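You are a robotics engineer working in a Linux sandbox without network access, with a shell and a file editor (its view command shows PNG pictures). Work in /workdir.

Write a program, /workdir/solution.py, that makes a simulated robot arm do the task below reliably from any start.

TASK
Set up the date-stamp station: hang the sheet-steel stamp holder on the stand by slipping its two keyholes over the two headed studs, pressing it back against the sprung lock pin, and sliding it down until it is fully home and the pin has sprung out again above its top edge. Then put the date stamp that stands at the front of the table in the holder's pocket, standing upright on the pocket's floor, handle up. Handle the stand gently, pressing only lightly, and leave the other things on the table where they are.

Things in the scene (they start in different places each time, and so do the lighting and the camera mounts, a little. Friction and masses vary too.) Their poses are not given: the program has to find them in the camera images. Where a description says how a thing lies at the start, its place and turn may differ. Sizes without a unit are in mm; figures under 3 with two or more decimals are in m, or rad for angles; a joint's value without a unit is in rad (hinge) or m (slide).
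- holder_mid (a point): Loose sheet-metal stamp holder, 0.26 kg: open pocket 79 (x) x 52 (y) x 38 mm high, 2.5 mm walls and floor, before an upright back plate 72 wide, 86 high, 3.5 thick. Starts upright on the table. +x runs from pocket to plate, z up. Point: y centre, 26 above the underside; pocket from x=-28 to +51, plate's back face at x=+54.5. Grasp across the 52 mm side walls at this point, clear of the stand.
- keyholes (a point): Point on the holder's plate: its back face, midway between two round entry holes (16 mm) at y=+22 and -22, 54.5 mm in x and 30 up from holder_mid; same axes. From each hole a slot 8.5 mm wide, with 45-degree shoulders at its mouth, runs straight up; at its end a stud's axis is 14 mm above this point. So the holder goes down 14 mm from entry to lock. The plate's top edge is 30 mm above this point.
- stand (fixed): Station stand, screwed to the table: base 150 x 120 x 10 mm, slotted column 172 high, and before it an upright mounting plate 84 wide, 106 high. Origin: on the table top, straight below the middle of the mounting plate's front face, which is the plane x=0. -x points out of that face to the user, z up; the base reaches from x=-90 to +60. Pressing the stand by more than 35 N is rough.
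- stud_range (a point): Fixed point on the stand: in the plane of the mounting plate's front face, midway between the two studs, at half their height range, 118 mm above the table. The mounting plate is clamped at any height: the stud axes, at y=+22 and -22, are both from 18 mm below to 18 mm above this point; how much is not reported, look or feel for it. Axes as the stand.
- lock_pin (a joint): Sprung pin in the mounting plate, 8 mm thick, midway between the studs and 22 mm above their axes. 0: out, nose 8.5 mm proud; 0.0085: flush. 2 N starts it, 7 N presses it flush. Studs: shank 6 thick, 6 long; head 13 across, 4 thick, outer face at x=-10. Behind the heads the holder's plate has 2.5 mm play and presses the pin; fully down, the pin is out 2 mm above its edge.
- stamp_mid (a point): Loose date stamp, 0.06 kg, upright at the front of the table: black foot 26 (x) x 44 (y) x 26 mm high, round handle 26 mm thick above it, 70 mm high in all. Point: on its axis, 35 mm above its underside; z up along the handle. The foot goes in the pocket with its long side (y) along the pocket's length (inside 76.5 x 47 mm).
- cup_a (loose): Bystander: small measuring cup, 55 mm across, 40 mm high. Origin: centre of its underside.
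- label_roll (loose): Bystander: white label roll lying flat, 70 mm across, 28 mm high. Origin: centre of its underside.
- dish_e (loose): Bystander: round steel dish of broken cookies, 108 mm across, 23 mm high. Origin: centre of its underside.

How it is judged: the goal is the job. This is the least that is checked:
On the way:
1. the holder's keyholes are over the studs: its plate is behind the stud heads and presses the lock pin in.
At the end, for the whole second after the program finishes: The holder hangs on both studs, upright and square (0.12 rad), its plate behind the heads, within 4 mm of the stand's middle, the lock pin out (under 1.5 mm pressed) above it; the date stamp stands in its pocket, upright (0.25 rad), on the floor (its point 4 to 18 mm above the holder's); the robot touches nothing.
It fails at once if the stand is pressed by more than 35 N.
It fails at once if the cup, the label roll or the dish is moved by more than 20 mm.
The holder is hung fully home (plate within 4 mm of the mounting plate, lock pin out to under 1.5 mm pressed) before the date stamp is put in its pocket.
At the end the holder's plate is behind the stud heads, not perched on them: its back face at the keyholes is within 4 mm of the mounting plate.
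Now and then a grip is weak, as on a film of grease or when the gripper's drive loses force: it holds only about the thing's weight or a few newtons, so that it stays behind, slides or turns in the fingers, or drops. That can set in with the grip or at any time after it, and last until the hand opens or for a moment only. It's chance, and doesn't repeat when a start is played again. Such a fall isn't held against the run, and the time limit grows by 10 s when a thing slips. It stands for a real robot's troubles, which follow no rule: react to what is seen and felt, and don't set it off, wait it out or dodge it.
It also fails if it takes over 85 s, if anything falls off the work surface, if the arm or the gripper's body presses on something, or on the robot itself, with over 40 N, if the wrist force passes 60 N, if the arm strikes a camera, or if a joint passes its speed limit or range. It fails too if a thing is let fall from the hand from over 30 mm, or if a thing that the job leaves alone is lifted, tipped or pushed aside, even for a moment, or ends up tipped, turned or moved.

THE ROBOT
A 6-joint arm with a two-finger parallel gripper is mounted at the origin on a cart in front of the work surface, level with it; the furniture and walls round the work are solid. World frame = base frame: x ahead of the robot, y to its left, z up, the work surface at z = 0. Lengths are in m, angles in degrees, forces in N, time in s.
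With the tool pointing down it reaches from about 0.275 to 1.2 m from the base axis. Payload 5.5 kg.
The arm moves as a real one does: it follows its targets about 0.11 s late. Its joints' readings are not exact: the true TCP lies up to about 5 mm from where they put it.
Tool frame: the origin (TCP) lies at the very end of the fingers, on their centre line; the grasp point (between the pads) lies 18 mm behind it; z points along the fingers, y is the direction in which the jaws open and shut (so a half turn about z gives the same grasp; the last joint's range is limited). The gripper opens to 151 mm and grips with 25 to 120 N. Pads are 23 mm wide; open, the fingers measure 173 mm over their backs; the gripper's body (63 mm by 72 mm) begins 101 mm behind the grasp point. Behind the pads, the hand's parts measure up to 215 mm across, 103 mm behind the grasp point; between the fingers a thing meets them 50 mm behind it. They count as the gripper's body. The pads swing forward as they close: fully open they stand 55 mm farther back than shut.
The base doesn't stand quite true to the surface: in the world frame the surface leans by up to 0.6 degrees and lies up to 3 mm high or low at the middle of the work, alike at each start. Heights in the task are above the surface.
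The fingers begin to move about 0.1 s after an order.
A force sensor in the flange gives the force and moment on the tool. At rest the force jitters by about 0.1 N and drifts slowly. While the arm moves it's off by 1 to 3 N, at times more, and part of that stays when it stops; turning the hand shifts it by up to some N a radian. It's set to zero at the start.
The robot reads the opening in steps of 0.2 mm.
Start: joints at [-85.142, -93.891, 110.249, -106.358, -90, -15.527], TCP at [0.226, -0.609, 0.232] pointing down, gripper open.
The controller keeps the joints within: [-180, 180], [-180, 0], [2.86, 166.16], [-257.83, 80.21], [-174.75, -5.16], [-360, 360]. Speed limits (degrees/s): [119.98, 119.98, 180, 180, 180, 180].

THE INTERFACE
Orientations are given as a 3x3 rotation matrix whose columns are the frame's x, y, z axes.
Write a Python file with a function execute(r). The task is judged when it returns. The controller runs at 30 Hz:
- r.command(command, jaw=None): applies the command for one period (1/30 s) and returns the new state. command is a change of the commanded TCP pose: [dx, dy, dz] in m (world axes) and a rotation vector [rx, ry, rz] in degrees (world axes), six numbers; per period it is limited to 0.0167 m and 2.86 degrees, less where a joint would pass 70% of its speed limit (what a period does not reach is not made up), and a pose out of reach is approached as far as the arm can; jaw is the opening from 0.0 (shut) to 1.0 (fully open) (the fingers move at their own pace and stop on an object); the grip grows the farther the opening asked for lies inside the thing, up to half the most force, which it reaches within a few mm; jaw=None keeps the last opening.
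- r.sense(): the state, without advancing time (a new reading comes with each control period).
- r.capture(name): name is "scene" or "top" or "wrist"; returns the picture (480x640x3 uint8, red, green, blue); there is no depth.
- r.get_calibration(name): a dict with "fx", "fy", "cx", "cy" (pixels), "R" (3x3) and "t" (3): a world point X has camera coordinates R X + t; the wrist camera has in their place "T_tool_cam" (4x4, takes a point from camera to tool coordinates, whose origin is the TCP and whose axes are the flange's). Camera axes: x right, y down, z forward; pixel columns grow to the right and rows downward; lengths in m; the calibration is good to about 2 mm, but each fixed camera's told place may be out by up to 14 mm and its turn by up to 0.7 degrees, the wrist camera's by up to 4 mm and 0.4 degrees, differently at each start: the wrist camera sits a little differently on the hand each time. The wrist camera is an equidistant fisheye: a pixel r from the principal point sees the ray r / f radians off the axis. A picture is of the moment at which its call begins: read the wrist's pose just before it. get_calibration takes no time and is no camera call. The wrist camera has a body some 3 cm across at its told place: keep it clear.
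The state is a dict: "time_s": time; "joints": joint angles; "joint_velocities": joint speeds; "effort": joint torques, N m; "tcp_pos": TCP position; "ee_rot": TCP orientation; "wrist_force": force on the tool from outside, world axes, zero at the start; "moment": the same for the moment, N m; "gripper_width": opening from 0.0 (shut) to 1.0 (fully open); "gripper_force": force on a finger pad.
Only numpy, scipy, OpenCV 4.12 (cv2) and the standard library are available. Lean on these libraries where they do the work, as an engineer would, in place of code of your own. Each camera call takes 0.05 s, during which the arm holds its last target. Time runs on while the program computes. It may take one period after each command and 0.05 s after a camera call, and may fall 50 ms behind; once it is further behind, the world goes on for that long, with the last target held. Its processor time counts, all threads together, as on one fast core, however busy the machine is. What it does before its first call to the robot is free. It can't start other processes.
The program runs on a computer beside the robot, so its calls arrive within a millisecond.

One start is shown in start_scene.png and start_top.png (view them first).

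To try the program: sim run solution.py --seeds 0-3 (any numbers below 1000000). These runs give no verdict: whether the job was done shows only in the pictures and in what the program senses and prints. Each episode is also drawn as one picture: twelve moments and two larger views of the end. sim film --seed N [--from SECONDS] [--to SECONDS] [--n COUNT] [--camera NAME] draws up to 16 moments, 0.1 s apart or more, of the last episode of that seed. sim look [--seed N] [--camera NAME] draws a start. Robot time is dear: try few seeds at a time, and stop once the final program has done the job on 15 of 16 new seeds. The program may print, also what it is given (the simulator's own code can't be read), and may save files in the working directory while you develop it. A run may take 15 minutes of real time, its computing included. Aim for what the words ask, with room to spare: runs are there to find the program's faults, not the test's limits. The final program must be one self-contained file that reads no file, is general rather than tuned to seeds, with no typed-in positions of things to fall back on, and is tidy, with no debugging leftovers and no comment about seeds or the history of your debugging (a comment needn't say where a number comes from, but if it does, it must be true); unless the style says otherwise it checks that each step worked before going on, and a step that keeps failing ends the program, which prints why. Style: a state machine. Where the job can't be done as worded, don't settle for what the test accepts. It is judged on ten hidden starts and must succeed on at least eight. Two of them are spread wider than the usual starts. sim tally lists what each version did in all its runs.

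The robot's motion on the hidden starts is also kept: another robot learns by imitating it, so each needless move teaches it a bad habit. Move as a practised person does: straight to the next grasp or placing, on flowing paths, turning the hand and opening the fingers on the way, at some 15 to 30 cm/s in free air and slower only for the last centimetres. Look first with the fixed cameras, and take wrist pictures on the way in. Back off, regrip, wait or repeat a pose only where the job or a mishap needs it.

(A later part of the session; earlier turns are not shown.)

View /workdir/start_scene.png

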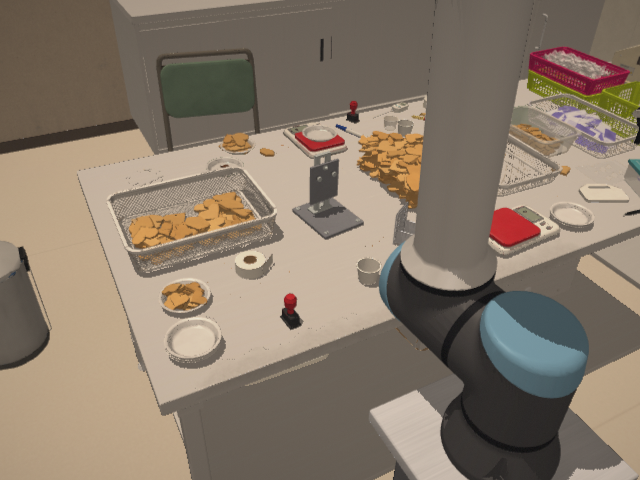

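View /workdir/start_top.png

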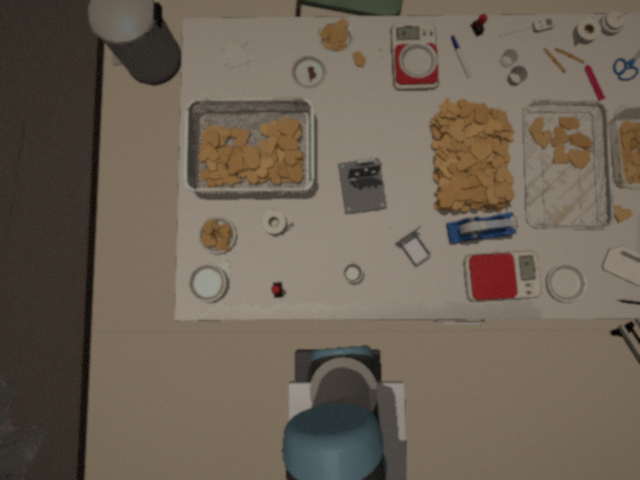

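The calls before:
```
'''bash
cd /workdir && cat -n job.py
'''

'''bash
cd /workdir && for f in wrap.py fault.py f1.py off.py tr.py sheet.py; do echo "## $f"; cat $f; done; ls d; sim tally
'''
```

```text
     1	
     2	
     3	# ---------------------------------------------------------------- the job
     4	
     5	def log(*a):  #DBG
     6	    print(*[np.r_[x[:3, 3] * 1e3, np.degrees(angles(x))].round(1).tolist() if getattr(x, "shape", 0) == (4, 4) else np.round(np.array(x, float), 2).tolist() if not isinstance(x, (str, type(None))) else x for x in a])  #DBG
     7	def hand(pads, yaw, tilt):
     8	    """Tool pose with the pads' centre at a point and the fingers leaning forward by tilt."""
     9	    return frame(pads, yaw, -tilt) @ DOWN @ frame(-PAD)
    10	
    11	
    12	def wrist_radius(tool):
    13	    return norm((tool[:3, 3] - WRIST_TO_TCP * tool[:3, 2])[:2])
    14	
    15	
    16	def holder_grasp(holder):
    17	    """Across the side walls at holder_mid, leaning as much as the arm's inner reach allows."""
    18	    poses = [holder @ hand((0, 0, 2 * MM), 0, share * HAND_TILT) for share in np.linspace(1, 0.4, 7)]
    19	    return next((pose for pose in poses if wrist_radius(pose) > MIN_WRIST_RADIUS), poses[-1])
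    20	
    21	
    22	def heading(lying):
    23	    """The direction in which a toppled thing's top points."""
    24	    return np.arctan2(lying[1, 2], lying[0, 2])
    25	
    26	
    27	def turned(pose, degrees):
    28	    return [pose @ frame(yaw=a * DEG) for a in degrees]
    29	
    30	
    31	class Job:
    32	    """Each state is a method that returns the next state or raises a Mishap."""
    33	    MAX_TRIES = 6
    34	
    35	    def __init__(self, robot):
    36	        self.robot, self.arm = robot, Arm(robot)
    37	        self.stand = self.mount = self.holder = self.stamp = None       # poses in the world
    38	        self.places = self.room = None  # the table's free space
    39	        self.table = 0.0                # its height
    40	        self.registered = False         # the overhead camera's error has been taken out
    41	        self.held = None                # the gripped holder's pose in the camera's frame
    42	        self.rest_force = None          # wrist force with the holder hanging free before the studs
    43	        self.plate_x = 0.0              # where the mounting plate was felt, in the studs' frame
    44	        self.felt_home = False          # the slots' ends were felt to meet the studs
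    45	        self.misses = 0
    46	
    47	    def run(self):
    48	        state, visits, trouble = self.survey, Counter(), None
    49	        while state:
    50	            visits[state] += 1
    51	            if visits[state] > self.MAX_TRIES:
    52	                print(f"Stopped: {state.__name__} was tried {self.MAX_TRIES} times; last trouble: {trouble}.")
    53	                return
    54	            log("==", self.arm.state["time_s"], state.__name__)  #DBG
    55	            self.robot.now = state.__name__  #DBG
    56	            try:
    57	                state = state()
    58	            except Mishap as mishap:
    59	                self.arm.watch = None
    60	                self.arm.brake()
    61	                if mishap.state is None:
    62	                    print(f"Stopped in {state.__name__}: {mishap}.")
    63	                    return
    64	                print(f"{state.__name__}: {mishap}; going on with {mishap.state.__name__}.")
    65	                state, trouble = mishap.state, mishap
    66	        print("Done: the holder is locked on the stand and the stamp stands in its pocket.")
    67	
    68	    def survey(self):
    69	        top = Overhead(self.robot)
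    70	        self.stand, self.holder, self.stamp = top.stand(), top.holder(), top.stamp()
    71	        log(self.stand, self.holder, self.stamp)  #DBG
    72	        for name, pose in (("stand", self.stand), ("holder", self.holder), ("stamp", self.stamp)):
    73	            if pose is None:
    74	                raise Mishap(f"the overhead camera does not see the {name}", self.survey)
    75	        self.places, self.room = top.room(self.holder)
    76	        self.mount = raised(self.stand, STUD_HEIGHT)
    77	        return self.pick_holder
    78	
    79	    # ---- shared helpers
    80	
    81	    def pads(self):
    82	        return apply(self.arm.pose, PAD)
    83	
    84	    def under_pads(self, height):
    85	        """The pose at height above the table, under the pads and facing as the hand does."""
    86	        return frame(np.r_[self.pads()[:2], self.table + height], angles(self.arm.pose)[0])
    87	
    88	    def lift(self, rise, seconds):
    89	        """Go up, drawing back first if the pads are close to the stand."""
    90	        x, y, _ = apply(inv(self.stand), self.pads())
    91	        away = self.stand[:3, 0] * (np.clip(-0.1 - x, -0.045, 0) if abs(y) < 0.1 else 0)
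    92	        self.arm.move(frame(away + [0, 0, rise]) @ self.arm.pose, seconds=seconds, bow=away / 4)
    93	
    94	    def holder_in_hand(self):
    95	        return self.arm.pose @ self.arm.cal["T_tool_cam"] @ self.held
    96	
    97	    def keyholes(self):
    98	        """Where the gripped holder's keyholes are, in the studs' frame."""
    99	        return apply(inv(self.mount) @ self.holder_in_hand(), KEYHOLES)
   100	
   101	    def before_studs(self, gap, side=0.0, up=0.0):
   102	        """Tool pose that puts the keyholes gap before the mounting plate."""
   103	        return self.mount @ frame(np.array([-gap, side, up]) - KEYHOLES) @ inv(self.arm.cal["T_tool_cam"] @ self.held)
   104	
   105	    def hung(self):
   106	        """The holder's pose when it is fully home."""
   107	        return self.mount @ frame(-KEYHOLES - [1 * MM, 0, SLOT_TRAVEL])
   108	
   109	    def entry_offset(self):
   110	        """Side and up offset of the keyholes: after repeated misses, beside the measured place."""
   111	        return np.array([(0, 0), (0, 0), (0, 1.8), (0, -1.8), (1.8, 0), (-1.8, 0)][self.misses % 6]) * MM
   112	
   113	    def stand_force(self, periods=1):
   114	        return (self.arm.force(periods) - self.rest_force) @ self.mount[:3, :3]
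   115	
   116	    def holder_gripped(self):
   117	        return abs(self.arm.opening - HOLDER_WIDTH) < 5 * MM
   118	
   119	    def watch_holder(self):
   120	        if not (self.arm.firm and self.holder_gripped()):
   121	            raise Mishap("the grip on the holder gave way", self.inspect_grip)
   122	
   123	    def look_past_holder(self):
   124	        view = self.arm.look()
   125	        view.hide_behind(HOLDER, self.held)
   126	        return view
   127	
   128	    def measure_grip(self, view, slack_mm, slack_deg):
   129	        """Update the holder's pose in the hand; it may have pivoted a little between the pads."""
   130	        before = view.pose @ self.held
   131	        _, pose = view.search(HOLDER, [before @ frame(pitch=a * DEG) for a in range(-6, 7, 2)], 8, self.arm.step)
   132	        pose, found = view.fit(HOLDER, pose, slack_mm, slack_deg, self.arm.step, reaches=(3, 1.5))
   133	        log("grip", inv(before) @ pose, found)  #DBG
   134	        if found < 0.6 or norm((pose - before)[:3, 3]) > 8 * MM:
   135	            raise Mishap("the holder has shifted in the fingers", self.set_down_holder)
   136	        self.held = inv(view.pose) @ pose
   137	
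   138	    # ---- hanging the holder
   139	
   140	    def pick_holder(self):
   141	        arm = self.arm
   142	        hover = raised(holder_grasp(self.holder), 0.11)
   143	        start, end = arm.pose[:3, 3] * [1, 1, 0], hover[:3, 3] * [1, 1, 0]
   144	        middle, length = (start + end) / 2, norm(end - start)
   145	        round_base = unit(middle) * np.clip(norm(end) + 0.03 - norm(middle), 0, length / 8)
   146	        arm.set_jaws(HOLDER_OPENING)
   147	        arm.move(hover, bow=round_base + [0, 0, length / 40])
   148	        arm.run(until_left=0.5)
   149	        view = arm.look()
   150	        score, pose = view.search(HOLDER, turned(self.holder, (-8, -4, 0, 4, 8)), 45, arm.step)
   151	        pose, found = view.fit(HOLDER, pose, (10, 10, 4), (0.8, 0.8, 6), arm.step)
   152	        log("h0", score, pose, found)  #DBG
   153	        if found < 0.5:
   154	            raise Mishap("the holder is not where it was expected", self.find_holder)
   155	        self.register(pose)
   156	        self.holder = pose
   157	        arm.move(holder_grasp(self.holder), seconds=1.15, bow=np.r_[(holder_grasp(self.holder)[:3, 3] - arm.goal[:3])[:2] / 4, 0])
   158	        arm.run(until_left=0.75)
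   159	        pose, found = arm.look().fit(HOLDER, self.holder, (5, 5, 4), (0.8, 0.8, 3), arm.step)
   160	        log("h1", pose, found)  #DBG
   161	        if found < 0.5:
   162	            raise Mishap("the pictures of the holder disagree", self.find_holder)
   163	        self.holder = pose
   164	        arm.correct(holder_grasp(self.holder))
   165	        arm.run()
   166	        arm.close()
   167	        self.held = inv(arm.pose @ arm.cal["T_tool_cam"]) @ self.holder
   168	        if not (arm.firm and self.holder_gripped()):
   169	            arm.release(HOLDER_OPENING)
   170	            raise Mishap("no firm grip on the holder", self.pick_holder)
   171	        return self.carry_holder
   172	
   173	    def register(self, holder):
   174	        """The first close look at the holder shows the overhead camera's error; take it out of the rest."""
   175	        if not self.registered:
   176	            self.registered = True
   177	            error = (holder - self.holder)[:3, 3]
   178	            self.stand, self.mount, self.stamp = frame(error) @ np.array([self.stand, self.mount, self.stamp])
   179	            self.places, self.table = self.places + error[:2], error[2]
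   180	
   181	    def carry_holder(self):
   182	        """Lift the holder and bring it before the stand, high enough to look over it at the studs."""
   183	        arm = self.arm
   184	        arm.watch = self.watch_holder
   185	        height = self.table + CARRY_CLEARANCE + HOLDER_MID_HEIGHT
   186	        self.lift(height - self.holder_in_hand()[2, 3], 0.8)
   187	        arm.run(until_left=0.35)
   188	        view = arm.look()
   189	        round_stand = -self.mount[:3, 0] * max(self.keyholes()[0] + VIEWING_GAP, 0) / 3
   190	        arm.move(self.before_studs(VIEWING_GAP, up=height + KEYHOLES[2] - self.mount[2, 3]), bow=round_stand)
   191	        self.measure_grip(view, (3, 3, 3), (1, 2, 2))
   192	        arm.run(until_left=0.3)
   193	        return self.line_up
   194	
   195	    def line_up(self):
   196	        """Measure the studs on the way in and bring the keyholes just before their heads."""
   197	        arm = self.arm
   198	        arm.watch = self.watch_holder
   199	        view = self.look_past_holder()
   200	        s1, stand = view.search(BASE, turned(self.stand, (-4, 0, 4)), 25, arm.step)
   201	        s2, mount = view.search(MOUNT, [raised(stand, STUD_HEIGHT + h * MM) for h in range(-18, 19, 6)], 14, arm.step)
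   202	        mount, found = view.fit(MOUNT, mount, (10, 10, 10), (1, 1, 5), arm.step)
   203	        log("m0", s1, stand, s2, mount, found)  #DBG
   204	        if found < 0.55:
   205	            raise Mishap("the studs are not seen", self.inspect_grip)
   206	        self.mount = mount
   207	        self.stand = frame(np.r_[mount[:2, 3], self.table], angles(mount)[0])
   208	        arm.move(self.before_studs(15 * MM), seconds=1.1)
   209	        sightings = []
   210	        for left in (0.7, 0.4):
   211	            arm.run(until_left=left)
   212	            view = self.look_past_holder()
   213	            mount, found = view.fit(MOUNT, mount, (5, 5, 5), (1, 1, 3), arm.step, reaches=(3.5, 1.5))
   214	            log("m", mount, found)  #DBG
   215	            sightings.append(mount[:3, 3])
   216	            if found < 0.55:
   217	                raise Mishap("the pictures of the studs disagree", self.inspect_grip)
   218	            if len(sightings) == 1:
   219	                self.measure_grip(view, (2, 2, 0.3), (0.3, 2, 0.3))
   220	        self.mount = frame(np.mean(sightings, 0), *angles(mount))
   221	        arm.correct(self.before_studs(13 * MM, *self.entry_offset()))
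   222	        arm.run()
   223	        return self.press
   224	
   225	    def press(self):
   226	        """Slip the keyholes over the heads and press the pin in until the plates touch."""
   227	        arm = self.arm
   228	        self.rest_force = arm.force(3)
   229	
   230	        def velocity():
   231	            at = self.keyholes()
   232	            ahead = np.interp(at[0], [-4.5 * MM, -2.5 * MM], [0.015, 0.006])
   233	            return self.mount[:3, :3] @ np.r_[ahead, 3 * (self.entry_offset() - at[1:])]
   234	
   235	        def stopped():
   236	            x, force = self.keyholes()[0], self.stand_force()
   237	            pin = np.interp(x, [-10 * MM, -8.5 * MM, 0], [0.5, 2.5, 7])
   238	            return -force[0] > pin + 2.5 or norm(force) > 14 or x > 2.5 * MM
   239	
   240	        arm.feel(velocity, stopped, 4.0)
   241	        self.plate_x = self.keyholes()[0]
   242	        log("pressed", self.keyholes() * 1e3, self.stand_force())  #DBG
   243	        if self.plate_x < -2 * MM:
   244	            self.misses += 1
   245	            raise Mishap("the keyholes did not pass over the stud heads", self.inspect_grip)
   246	        if self.plate_x > 2.5 * MM:
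   247	            raise Mishap("the holder yields in the fingers", self.set_down_holder)
   248	        return self.slide
   249	
   250	    def slide(self):
   251	        """Slide down, clear of the mounting plate and yielding sideways, until the studs bear the holder."""
   252	        arm = self.arm
   253	
   254	        def velocity():
   255	            x, _, z = self.keyholes()
   256	            if z < -3.5 * MM:
   257	                arm.watch = None        # from here on the heads retain the holder, whatever the grip does
   258	            down = np.interp(-z, [0, 1.5 * MM, 9.5 * MM, 12 * MM], [0.007, 0.012, 0.012, 0.0035])
   259	            return self.mount[:3, :3] @ [3 * (self.plate_x - 0.7 * MM - x), 0.0005 * self.stand_force(2)[1], -down]
   260	
   261	        def stopped():
   262	            z, force = self.keyholes()[2], self.stand_force()
   263	            return force[2] > (3.0 if z < -12.5 * MM else 7.0) or norm(force) > 18 or z < -SLOT_TRAVEL - 3 * MM
   264	
   265	        arm.feel(velocity, stopped, 5.0)
   266	        log("slid", self.keyholes() * 1e3, self.stand_force())  #DBG
   267	        if self.keyholes()[2] > -3.5 * MM:
   268	            self.misses += 1
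   269	            raise Mishap("the studs did not enter the slots", self.inspect_grip)
   270	        self.felt_home = arm.firm and abs(self.keyholes()[2] + SLOT_TRAVEL) < 1.2 * MM
   271	        return self.let_go_of_holder
   272	
   273	    def let_go_of_holder(self):
   274	        """Open, draw back and see that the holder hangs fully down with the lock pin out above it."""
   275	        arm = self.arm
   276	        arm.release(HOLDER_OPENING)
< truncated lines 277-300 >
...p's pose when it stands in the hung holder."""
   301	        return self.hung() @ frame(POCKET_SPOT)
   302	
   303	    def pick_stamp(self):
   304	        arm = self.arm
   305	        arm.set_jaws(STAMP_OPENING)
   306	        arm.move(self.stamp_grasp() @ frame((-0.035, 0, -0.08)))
   307	        arm.run(until_left=0.35)
   308	        view = arm.look()
   309	        knob = view.knob(self.stamp[:3, 3] + [0, 0, KNOB_HEIGHT], 0.04)
   310	        if knob is None:
   311	            raise Mishap("the stamp is not where it was expected", self.find_stamp)
   312	        guess = frame(knob - [0, 0, KNOB_HEIGHT], angles(self.stamp)[0])
   313	        score, foot = view.search(FOOT, turned(guess, range(0, 180, 12)), 4, arm.step)
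   314	        log("stamp", self.stamp, guess, score, foot)  #DBG
   315	        if score < 0.4:
   316	            raise Mishap("the stamp's foot is not under its knob", self.find_stamp)
   317	        foot, _ = view.fit(FOOT, foot, (3, 3, 1), (0.5, 0.5, 8), arm.step, reaches=(3, 2))
   318	        log("foot", foot)  #DBG
   319	        self.stamp = frame(guess[:3, 3], angles(foot)[0])
   320	        turn = abs(angles(self.stamp_grasp())[0] - arm.goal[3])
   321	        arm.move(self.stamp_grasp(), seconds=max(1.0, 0.6 + turn / TURN_RATE),
   322	                 bow=np.r_[self.stamp[:2, 3] - arm.goal[:2], 0] / 5)
   323	        arm.run()
   324	        arm.close()
   325	        if not (arm.firm and 18 * MM < arm.opening < 30 * MM):
   326	            arm.release(STAMP_OPENING)
   327	            raise Mishap("no firm grip on the stamp", self.pick_stamp)
   328	        return self.place_stamp
   329	
   330	    def watch_stamp(self):
   331	        """A weak grip may still carry the light stamp, but is not trusted while it can be put back."""
   332	        arm = self.arm
   333	        if arm.opening < 12 * MM:
   334	            self.stamp = self.under_pads(0)
   335	            raise Mishap("the stamp slipped out", self.find_stamp)
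   336	        if not arm.firm and norm(arm.pose[:3, 3] - self.stamp_grasp()[:3, 3]) < 0.02:
   337	            raise Mishap("the grip on the stamp gave way", self.put_stamp_back)
   338	
   339	    def knob_depth(self):
   340	        """How far down the fingers the gripped knob sits, or None if it is not seen."""
   341	        view = self.arm.look()
   342	        knob = view.knob(apply(view.tool, np.array([0, 0, STAMP_TCP_HEIGHT - KNOB_HEIGHT])), 0.03)
   343	        if knob is None:
   344	            return None
   345	        eye, seen = apply(inv(view.tool), np.array([view.pose[:3, 3], knob]))
   346	        return eye[2] + (seen[2] - eye[2]) * eye[0] / (eye[0] - seen[0])
   347	
   348	    def place_stamp(self):
   349	        arm = self.arm
   350	        arm.watch = self.watch_stamp
   351	        floor = self.pocket() @ frame((0, 0, STAMP_TCP_HEIGHT)) @ DOWN
   352	        above = raised(floor, 62 * MM)
   353	        self.lift(65 * MM, 0.7)
   354	        arm.step()
   355	        gripped_at = self.knob_depth()
   356	        arm.run(until_left=0.35)
   357	        arm.move(above, bow=(0, 0, abs(above[2, 3] - arm.goal[2]) / 4))
   358	        arm.run(until_left=0.35)
   359	        depth = self.knob_depth()
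   360	        log("depth", gripped_at and gripped_at * 1e3, depth and depth * 1e3)  #DBG
   361	        slid = 25 * MM if None in (depth, gripped_at) else np.clip(depth - gripped_at, 0, 25 * MM)
   362	        arm.move(raised(floor, 4 * MM + 1.3 * slid), seconds=0.95)
   363	        arm.run()
   364	        touched = arm.lower(floor[2, 3] - 6 * MM, 0.009, load=1.5)
   365	        log("floor", touched, (arm.pose - floor)[2, 3] * 1e3, arm.force() - arm.forces[-6])  #DBG
   366	        return self.let_go_of_stamp
   367	
   368	    def let_go_of_stamp(self):
   369	        arm = self.arm
   370	        arm.release(STAMP_OPENING)
   371	        arm.move(raised(arm.pose, 0.06), seconds=0.7)
   372	        arm.run(until_left=0.2)
   373	        expected = apply(self.pocket(), np.array([0, 0, KNOB_HEIGHT]))
   374	        knob = arm.look().knob(expected, 0.012)
   375	        log("knob", None if knob is None else (knob - expected) * 1e3)  #DBG
   376	        if knob is None:
   377	            self.stamp = self.under_pads(0)
   378	            raise Mishap("the stamp does not stand where it was put", self.find_stamp)
   379	        arm.run()
   380	        return None
   381	
   382	    # ---- recovery
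   383	
   384	    def free_spot(self, avoid):
   385	        """A roomy place near the hand and away from avoid, at a reach that suits a leaning hand."""
   386	        merit = (np.minimum(self.room, 0.08) - 0.05 * norm(self.places - self.pads()[:2], axis=1)
   387	                 - 0.2 * np.maximum(0.2 - norm(self.places - avoid[:2, 3], axis=1), 0))
   388	        in_reach = (abs(self.places[:, 0] - 0.44) < 0.05) & (abs(self.places[:, 1]) < 0.3)
   389	        return self.places[in_reach][merit[in_reach].argmax()]
   390	
   391	    def rise_to(self, height):
   392	        rise = max(self.table + height - self.pads()[2], 0)
   393	        self.lift(rise, 0.5 + rise / 0.2)
   394	        self.arm.run(until_left=0.25)
   395	
   396	    def put_down(self, opening, lowest):
   397	        """Lower what is in the fingers until the table bears it, and let go."""
   398	        self.arm.run()
   399	        self.arm.lower(self.table + lowest, 0.018, load=4)
   400	        self.arm.release(opening)
   401	
   402	    def reset_toppled(self, tilt, opening, avoid):
   403	        """Take a gripped, toppled thing to a free spot and put it down there with the hand leaning by tilt."""
   404	        arm = self.arm
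   405	        spot = self.free_spot(avoid)
   406	        yaw = -np.copysign(65 * DEG, spot[1])       # puts the leaning hand's wrist to the side of the base
   407	        self.rise_to(0.13)
   408	        arm.move(hand(np.r_[spot, self.table + 0.13], yaw, 0))
   409	        arm.run(until_left=0.4)
   410	        if arm.opening > 12 * MM:
   411	            arm.move(hand(np.r_[spot, self.table + 0.075], yaw, tilt), seconds=2.2)
   412	            self.put_down(opening, 0)
   413	
   414	    def leave_studs(self):
   415	        self.arm.run()
   416	        x, y, _ = self.keyholes()
   417	        if x > -20 * MM and abs(y) < 60 * MM:
   418	            self.arm.move(frame(self.mount[:3, 0] * (-30 * MM - x)) @ self.arm.pose, seconds=0.6)
   419	            self.arm.run()
   420	
   421	    def inspect_grip(self):
   422	        """Carry on, measuring the holder anew, if the fingers press firmly on it; else set it down."""
   423	        self.leave_studs()
   424	        return self.carry_holder if self.arm.firm and self.holder_gripped() else self.set_down_holder
   425	
   426	    def set_down_holder(self):
   427	        arm = self.arm
   428	        self.leave_studs()
   429	        at_pick_up = norm(self.pads()[:2] - self.holder[:2, 3]) < 0.02
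   430	        barely_lifted = at_pick_up and self.pads()[2] < self.holder[2, 3] + 0.02
   431	        if self.holder_gripped() and not at_pick_up:
   432	            spot = self.free_spot(self.stamp)
   433	            self.rise_to(0.115)
   434	            arm.move(holder_grasp(frame(np.r_[spot, self.table + 0.11], angles(arm.pose)[0])), speed=0.15)
   435	            while arm.time_left and self.holder_gripped():
   436	                arm.step()
   437	            arm.brake()
   438	        if self.holder_gripped():
   439	            if self.pads()[2] > self.table + 0.09:
   440	                arm.move(raised(arm.pose, self.table + 0.09 - self.pads()[2]), speed=0.1)
   441	            self.put_down(HOLDER_OPENING, 6 * MM)
   442	        self.holder = self.under_pads(HOLDER_MID_HEIGHT)
   443	        if barely_lifted:
   444	            arm.set_jaws(HOLDER_OPENING)
   445	            return self.pick_holder
   446	        return self.find_holder
   447	
   448	    def find_holder(self):
   449	        """Look around the place where the holder was last known, for it standing or lying on its plate."""
   450	        arm = self.arm
   451	        arm.run()
   452	        self.rise_to(0.13)
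   453	        arm.set_jaws(0.11)
   454	        arm.move(raised(holder_grasp(self.holder @ frame((-0.03, 0, 0))), 0.14))
   455	        arm.run()
   456	        view = arm.look()
   457	        places = [self.holder @ frame((x, y, 0)) for x in (-0.04, 0.015, 0.07) for y in (-0.055, 0, 0.055)]
   458	        on_back = frame((0, 0, KEYHOLES[0] - HOLDER_MID_HEIGHT), pitch=np.pi / 2)
   459	        for yaws in (range(-24, 25, 8), range(32, 329, 8)):
   460	            sightings = []
   461	            for model, rest, state in ((HOLDER, np.eye(4), self.pick_holder), (TOPPLED_HOLDER, on_back, self.right_holder)):
   462	                score, pose = view.search(model, [p @ rest for place in places for p in turned(place, yaws)], 32)
   463	                pose, found = view.fit(model, pose, (8, 8, 8), (4, 4, 4))
   464	                log("find", score, pose[:3, 3] * 1e3, found)  #DBG
   465	                sightings.append((found + score, found, pose, state))
   466	            _, found, pose, state = max(sightings, key=lambda sighting: sighting[0])
   467	            if found > 0.55:
   468	                self.holder = pose
   469	                return state
   470	        raise Mishap("the holder is not found standing or lying on its plate", None)
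   471	
   472	    def right_holder(self):
   473	        """Take the lying holder from above and turn it far enough to settle on its floor."""
   474	        arm = self.arm
   475	        grasp = hand(self.holder[:3, 3], heading(self.holder), -10 * DEG)
   476	        arm.set_jaws(HOLDER_OPENING)
   477	        arm.move(raised(grasp, 0.06))
   478	        arm.run()
   479	        if arm.lower(grasp[2, 3], 0.02, load=4):
   480	            raise Mishap("something is in the way of the hand", self.find_holder)
   481	        arm.close()
   482	        if arm.firm and self.holder_gripped():
   483	            self.reset_toppled(RIGHTING_TILT, HOLDER_OPENING, self.stamp)
   484	        else:
   485	            arm.release(HOLDER_OPENING)
   486	        self.holder = self.under_pads(HOLDER_MID_HEIGHT)
   487	        return self.find_holder
   488	
   489	    def regrip_on_studs(self):
   490	        """The holder stopped short of home: take it again and slide on, if it still hangs on the studs."""
   491	        arm = self.arm
   492	        arm.run()
   493	        view = arm.look()
   494	        _, pose = view.search(HOLDER, [raised(self.hung(), h * MM) for h in range(0, 15, 2)], 10)
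   495	        pose, found = view.fit(HOLDER, pose, (2, 2, 3), (2, 3, 2))
   496	        x, y, _ = apply(inv(self.mount) @ pose, KEYHOLES)
   497	        log("on studs", inv(self.mount) @ pose @ frame(KEYHOLES), found)  #DBG
   498	        if found < 0.45 or abs(x) > 5 * MM or abs(y) > 4 * MM:
   499	            self.holder = self.under_pads(HOLDER_MID_HEIGHT)
   500	            return self.find_holder
   501	        arm.move(holder_grasp(pose), seconds=0.9)
   502	        arm.run()
   503	        self.rest_force = arm.force(3)
   504	        arm.close()
   505	        self.held = inv(arm.pose @ arm.cal["T_tool_cam"]) @ pose
   506	        self.plate_x = self.keyholes()[0] + 0.7 * MM
   507	        return self.slide
   508	
   509	    def put_stamp_back(self):
   510	        self.put_down(STAMP_OPENING, self.stamp[2, 3] - self.table + STAMP_TCP_HEIGHT)
   511	        self.rise_to(0.1)
   512	        return self.pick_stamp
   513	
   514	    def find_stamp(self):
   515	        """Look around the place where the stamp was last known: in the pocket, standing or lying."""
   516	        arm = self.arm
   517	        arm.run()
   518	        self.rise_to(0.17)
   519	        arm.set_jaws(0.11)
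   520	        lookout = frame(self.stamp[:3, 3], angles(self.mount)[0]) @ frame((-0.06, 0, 0.18)) @ DOWN
   521	        arm.move(lookout)
   522	        arm.run()
   523	        view = arm.look()
   524	        in_pocket = view.knob(apply(self.pocket(), np.array([0, 0, KNOB_HEIGHT])), 0.04)
   525	        if in_pocket is not None:
   526	            x, y, _ = apply(inv(self.hung()), in_pocket)
   527	            if abs(x - 13 * MM) < 18 * MM and abs(y) < 11 * MM:
   528	                return None
   529	        sightings = []
   530	        knob = view.knob(np.r_[self.stamp[:2, 3], self.table + KNOB_HEIGHT], 0.25)
   531	        if knob is not None:
   532	            poses = turned(frame(knob - [0, 0, KNOB_HEIGHT]), range(0, 180, 10))
   533	            sightings.append((*view.search(FOOT, poses, 4), self.pick_stamp))
   534	        handle = view.knob(np.r_[self.stamp[:2, 3], self.table + 13 * MM], 0.25)
   535	        if handle is not None:
   536	            poses = [p @ frame((-52 * MM, 0, rise), pitch=np.pi / 2) @ frame(yaw=spin)
   537	                     for p in turned(frame(handle), range(0, 360, 8)) for rise, spin in ((0, np.pi / 2), (9 * MM, 0))]
   538	            sightings.append((*view.search(FOOT, poses, 5), self.right_stamp))
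   539	        log("find", *[x for s in sightings for x in (s[0], s[1][:3, 3] * 1e3)])  #DBG
   540	        score, pose, state = max(sightings, key=lambda sighting: sighting[0], default=(0, None, None))
   541	        if score < 0.4:
   542	            raise Mishap("the stamp is not found standing or lying on the table", None)
   543	        self.stamp = pose
   544	        return state
   545	
   546	    def right_stamp(self):
   547	        """Take the lying stamp by its knob and stand it up; without room to lean, first move it to a free spot."""
   548	        arm = self.arm
   549	        knob = np.r_[apply(self.stamp, np.array([0, 0, KNOB_HEIGHT - 3 * MM]))[:2], self.table + 0.07]
   550	        leaning = frame(knob, heading(self.stamp), 26 * DEG) @ DOWN
   551	        under_hand, camera = apply(leaning, np.array([(0, 0, -0.05), (0.1, 0, -0.22)]))[:, :2]
   552	        can_lean = (self.room[norm(self.places - under_hand, axis=1).argmin()] > 0.04
   553	                    and norm(camera - self.stand[:2, 3]) > 0.09 and wrist_radius(leaning) > MIN_WRIST_RADIUS)
   554	        arm.set_jaws(46 * MM)
   555	        arm.move(leaning if can_lean else frame(knob, heading(self.stamp)) @ DOWN)
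   556	        arm.run()
   557	        arm.lower(self.table - 8 * MM, 0.018, load=3)
   558	        if arm.pose[2, 3] > self.table + 20 * MM:
   559	            raise Mishap("something is in the way of the hand", self.find_stamp)
   560	        arm.move(raised(arm.pose, 4 * MM), seconds=0.2)
   561	        arm.run()
   562	        if arm.close() > 15 * MM and arm.firm:
   563	            self.reset_toppled(RIGHTING_TILT if can_lean else 0, STAMP_OPENING, self.stand)
   564	        else:
   565	            arm.release(STAMP_OPENING)
   566	        self.stamp = self.under_pads(0)
   567	        return self.find_stamp
   568	
   569	
   570	def execute(r):
   571	    Job(r).run()
```

```text
## wrap.py


class _Rec:
    def __init__(s, r): s.r=r; s.fr=[]; s.log=[]; s.cal={n:r.get_calibration(n) for n in ('top','wrist','scene')}
    def sense(s): return s.r.sense()
    def get_calibration(s,n): return s.r.get_calibration(n)
    def capture(s,n):
        st=s.r.sense(); im=s.r.capture(n); s.fr.append((n,st,im)); return im
    def command(s,c,jaw=None):
        st=s.r.command(c,jaw); s.log.append((np.array(c),jaw,st)); return st
_execute=execute
def execute(r):
    import pickle
    R=_Rec(r)
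    try: _execute(R)
    finally:
        name='d/run_%d.pkl'%(abs(R.cal['top']['t'][0]*1e6))
        print(name); pickle.dump(dict(fr=R.fr,log=R.log,cal=R.cal),open(name,'wb'))
## fault.py
_cmd=_Rec.command
def _faulty(s,c,jaw=None):
    F=FAULTS.get(int(abs(s.cal['top']['t'][0]*1e6)),[])
    if not hasattr(s,'ph'): s.ph=0; s.t0=None; s.k=0
    st=s.r.sense(); t=st['time_s']
    if s.k<len(F):
        state,delay,force,dur=F[s.k]
        if s.t0 is None and getattr(s,'now','')==state: s.t0=t
        if s.ph==0 and s.t0 is not None and t>s.t0+delay:
            s.ph=1; s.j=(52 if st['gripper_width']>.25 else 26)+(0 if force else 6); print('FAULT',t,F[s.k])
        if s.ph==1:
            if jaw>0 or t>s.t0+delay+dur: s.ph=0; s.t0=None; s.k+=1
            else:
                if force and t>s.t0+delay+.15: s.j+=np.clip((st['gripper_force']-force)*0.01,-.05,.05) if st['gripper_force']>0.05 else -1
                jaw=max(s.j-(0.12 if force else 0),0)/151
    return _cmd(s,c,jaw)
_Rec.command=_faulty
## f1.py
FAULTS={84352:[('carry_holder',0.9,1.8,9)],85169:[('line_up',.6,0,.3)],89508:[('place_stamp',1.1,0,.3)],69819:[('press',.7,2.5,9)]}
## off.py
import pickle,time
from lib import *
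np.set_printoptions(suppress=True,linewidth=170)
nop=lambda:None
def load(n):
    D=pickle.load(open('d/run_%s.pkl'%n,'rb'))
    V=[]
    ts=np.array([s['time_s'] for c,j,s in D['log']])
    for k,s,im in D['fr']:
        if k=='wrist':
            v=View(im,s,D['cal']['wrist']); v.t=s['time_s']; v.s=s
            i=np.argmin(abs(ts-v.t)); a,b=D['log'][i-1][2],D['log'][i][2]
            v.vel=(tool_pose(b)@v.mount-tool_pose(a)@v.mount)[:3,3]/(b['time_s']-a['time_s'])
            V.append(v)
    return D,V
def show(T): return np.r_[T[:3,3]*1e3,np.degrees(angles(T))].round(2)
def draw(v,model,T,k=4,size=(640,560),c=None):
    P,px,n=v.edges(model,T)
    im=cv2.resize(v.image[...,::-1],None,fx=k,fy=k,interpolation=cv2.INTER_CUBIC)
    if len(P)==0: return np.zeros((size[1],size[0],3),np.uint8)
    for p,m in zip(px,n):
        q=(p+.5)*k-.5
        cv2.circle(im,tuple(np.rint(q*16).astype(int)),20,(0,255,0),-1,cv2.LINE_AA,4)
    if c is None: c=(px.min(0)+px.max(0))/2
    return cv2.getRectSubPix(im,size,tuple(np.array(c,float)*k))
RUNS={43017:(419.64, 183.11, 32.77, 2.11),84352:(493.4, -164.0, 31.5, 22.7),85169:(465.5, -141.2, 31.5, 6.7),89508:(466.8, -95.7, 32.2, -11.9),69819:(401.1, -172.3, 32.8, -6.1)}
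## tr.py
import pickle,sys,numpy as np
np.set_printoptions(suppress=True,linewidth=160)
D=pickle.load(open('d/run_%s.pkl'%sys.argv[1],'rb'))
k=int(sys.argv[4]) if len(sys.argv)>4 else 1
for c,j,s in D['log'][::k]:
    if float(sys.argv[2])<s['time_s']<float(sys.argv[3]): print('%.2f'%s['time_s'],(s['tcp_pos']*1e3).round(1),'w %.1f g %.1f'%(s['gripper_width']*151,s['gripper_force']),s['wrist_force'].round(1),s['moment'].round(2))
## sheet.py
import cv2,pickle,sys,numpy as np
D=pickle.load(open('d/run_%s.pkl'%sys.argv[1],'rb'))
L=[]
for n,s,im in D['fr']:
    if n!='wrist': continue
    full=len(sys.argv)>2
    im=cv2.resize(im[...,::-1],(480,360),interpolation=cv2.INTER_AREA) if full else cv2.resize(im[20:380,150:510,::-1],(480,480),interpolation=cv2.INTER_CUBIC)
    cv2.putText(im,'%d %.1f'%(len(L),s['time_s']),(5,20),0,.7,(0,255,255),2);L.append(im)
while len(L)%4:L.append(L[0]*0)
cv2.imwrite('a.png',np.vstack([np.hstack(L[i:i+4]) for i in range(0,len(L),4)]))
ex_385_224.pkl
ex_417_180.pkl
ex_482_-99.pkl
run_37407.pkl
run_43017.pkl
run_45258.pkl
run_54868.pkl
run_62388.pkl
run_66176.pkl
run_69819.pkl
run_84352.pkl
run_85169.pkl
run_87950.pkl
run_89508.pkl
start_0_871.pkl
start_1_870.pkl
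version 1, cap.py: 2 runs, on seeds 0-1; peak wrist force 0 N, highest fall 0 mm, largest shift of a thing to be left alone 0 mm
version 2, ex.py: 3 runs, on seeds 2,6,9; peak wrist force 5 N, highest fall 0 mm, largest shift of a thing to be left alone 0 mm
version 3, dev.py: 1 runs, on seeds 6; peak wrist force 39 N, highest fall 0 mm, largest shift of a thing to be left alone 0 mm
version 4, dev.py: 4 runs, on seeds 0-3; peak wrist force 12 N, highest fall 0 mm, largest shift of a thing to be left alone 0 mm
version 5, dev.py: 4 runs, on seeds 0-3; peak wrist force 12 N, highest fall 0 mm, largest shift of a thing to be left alone 0 mm
version 6, dev.py: 4 runs, on seeds 0-3; peak wrist force 40 N, highest fall 98 mm, largest shift of a thing to be left alone 0 mm
version 7, dev.py: 6 runs, on seeds 111,123,139,141,182-183; peak wrist force 13 N, highest fall 2 mm, largest shift of a thing to be left alone 0 mm
The program as it stands hasn't run.
```

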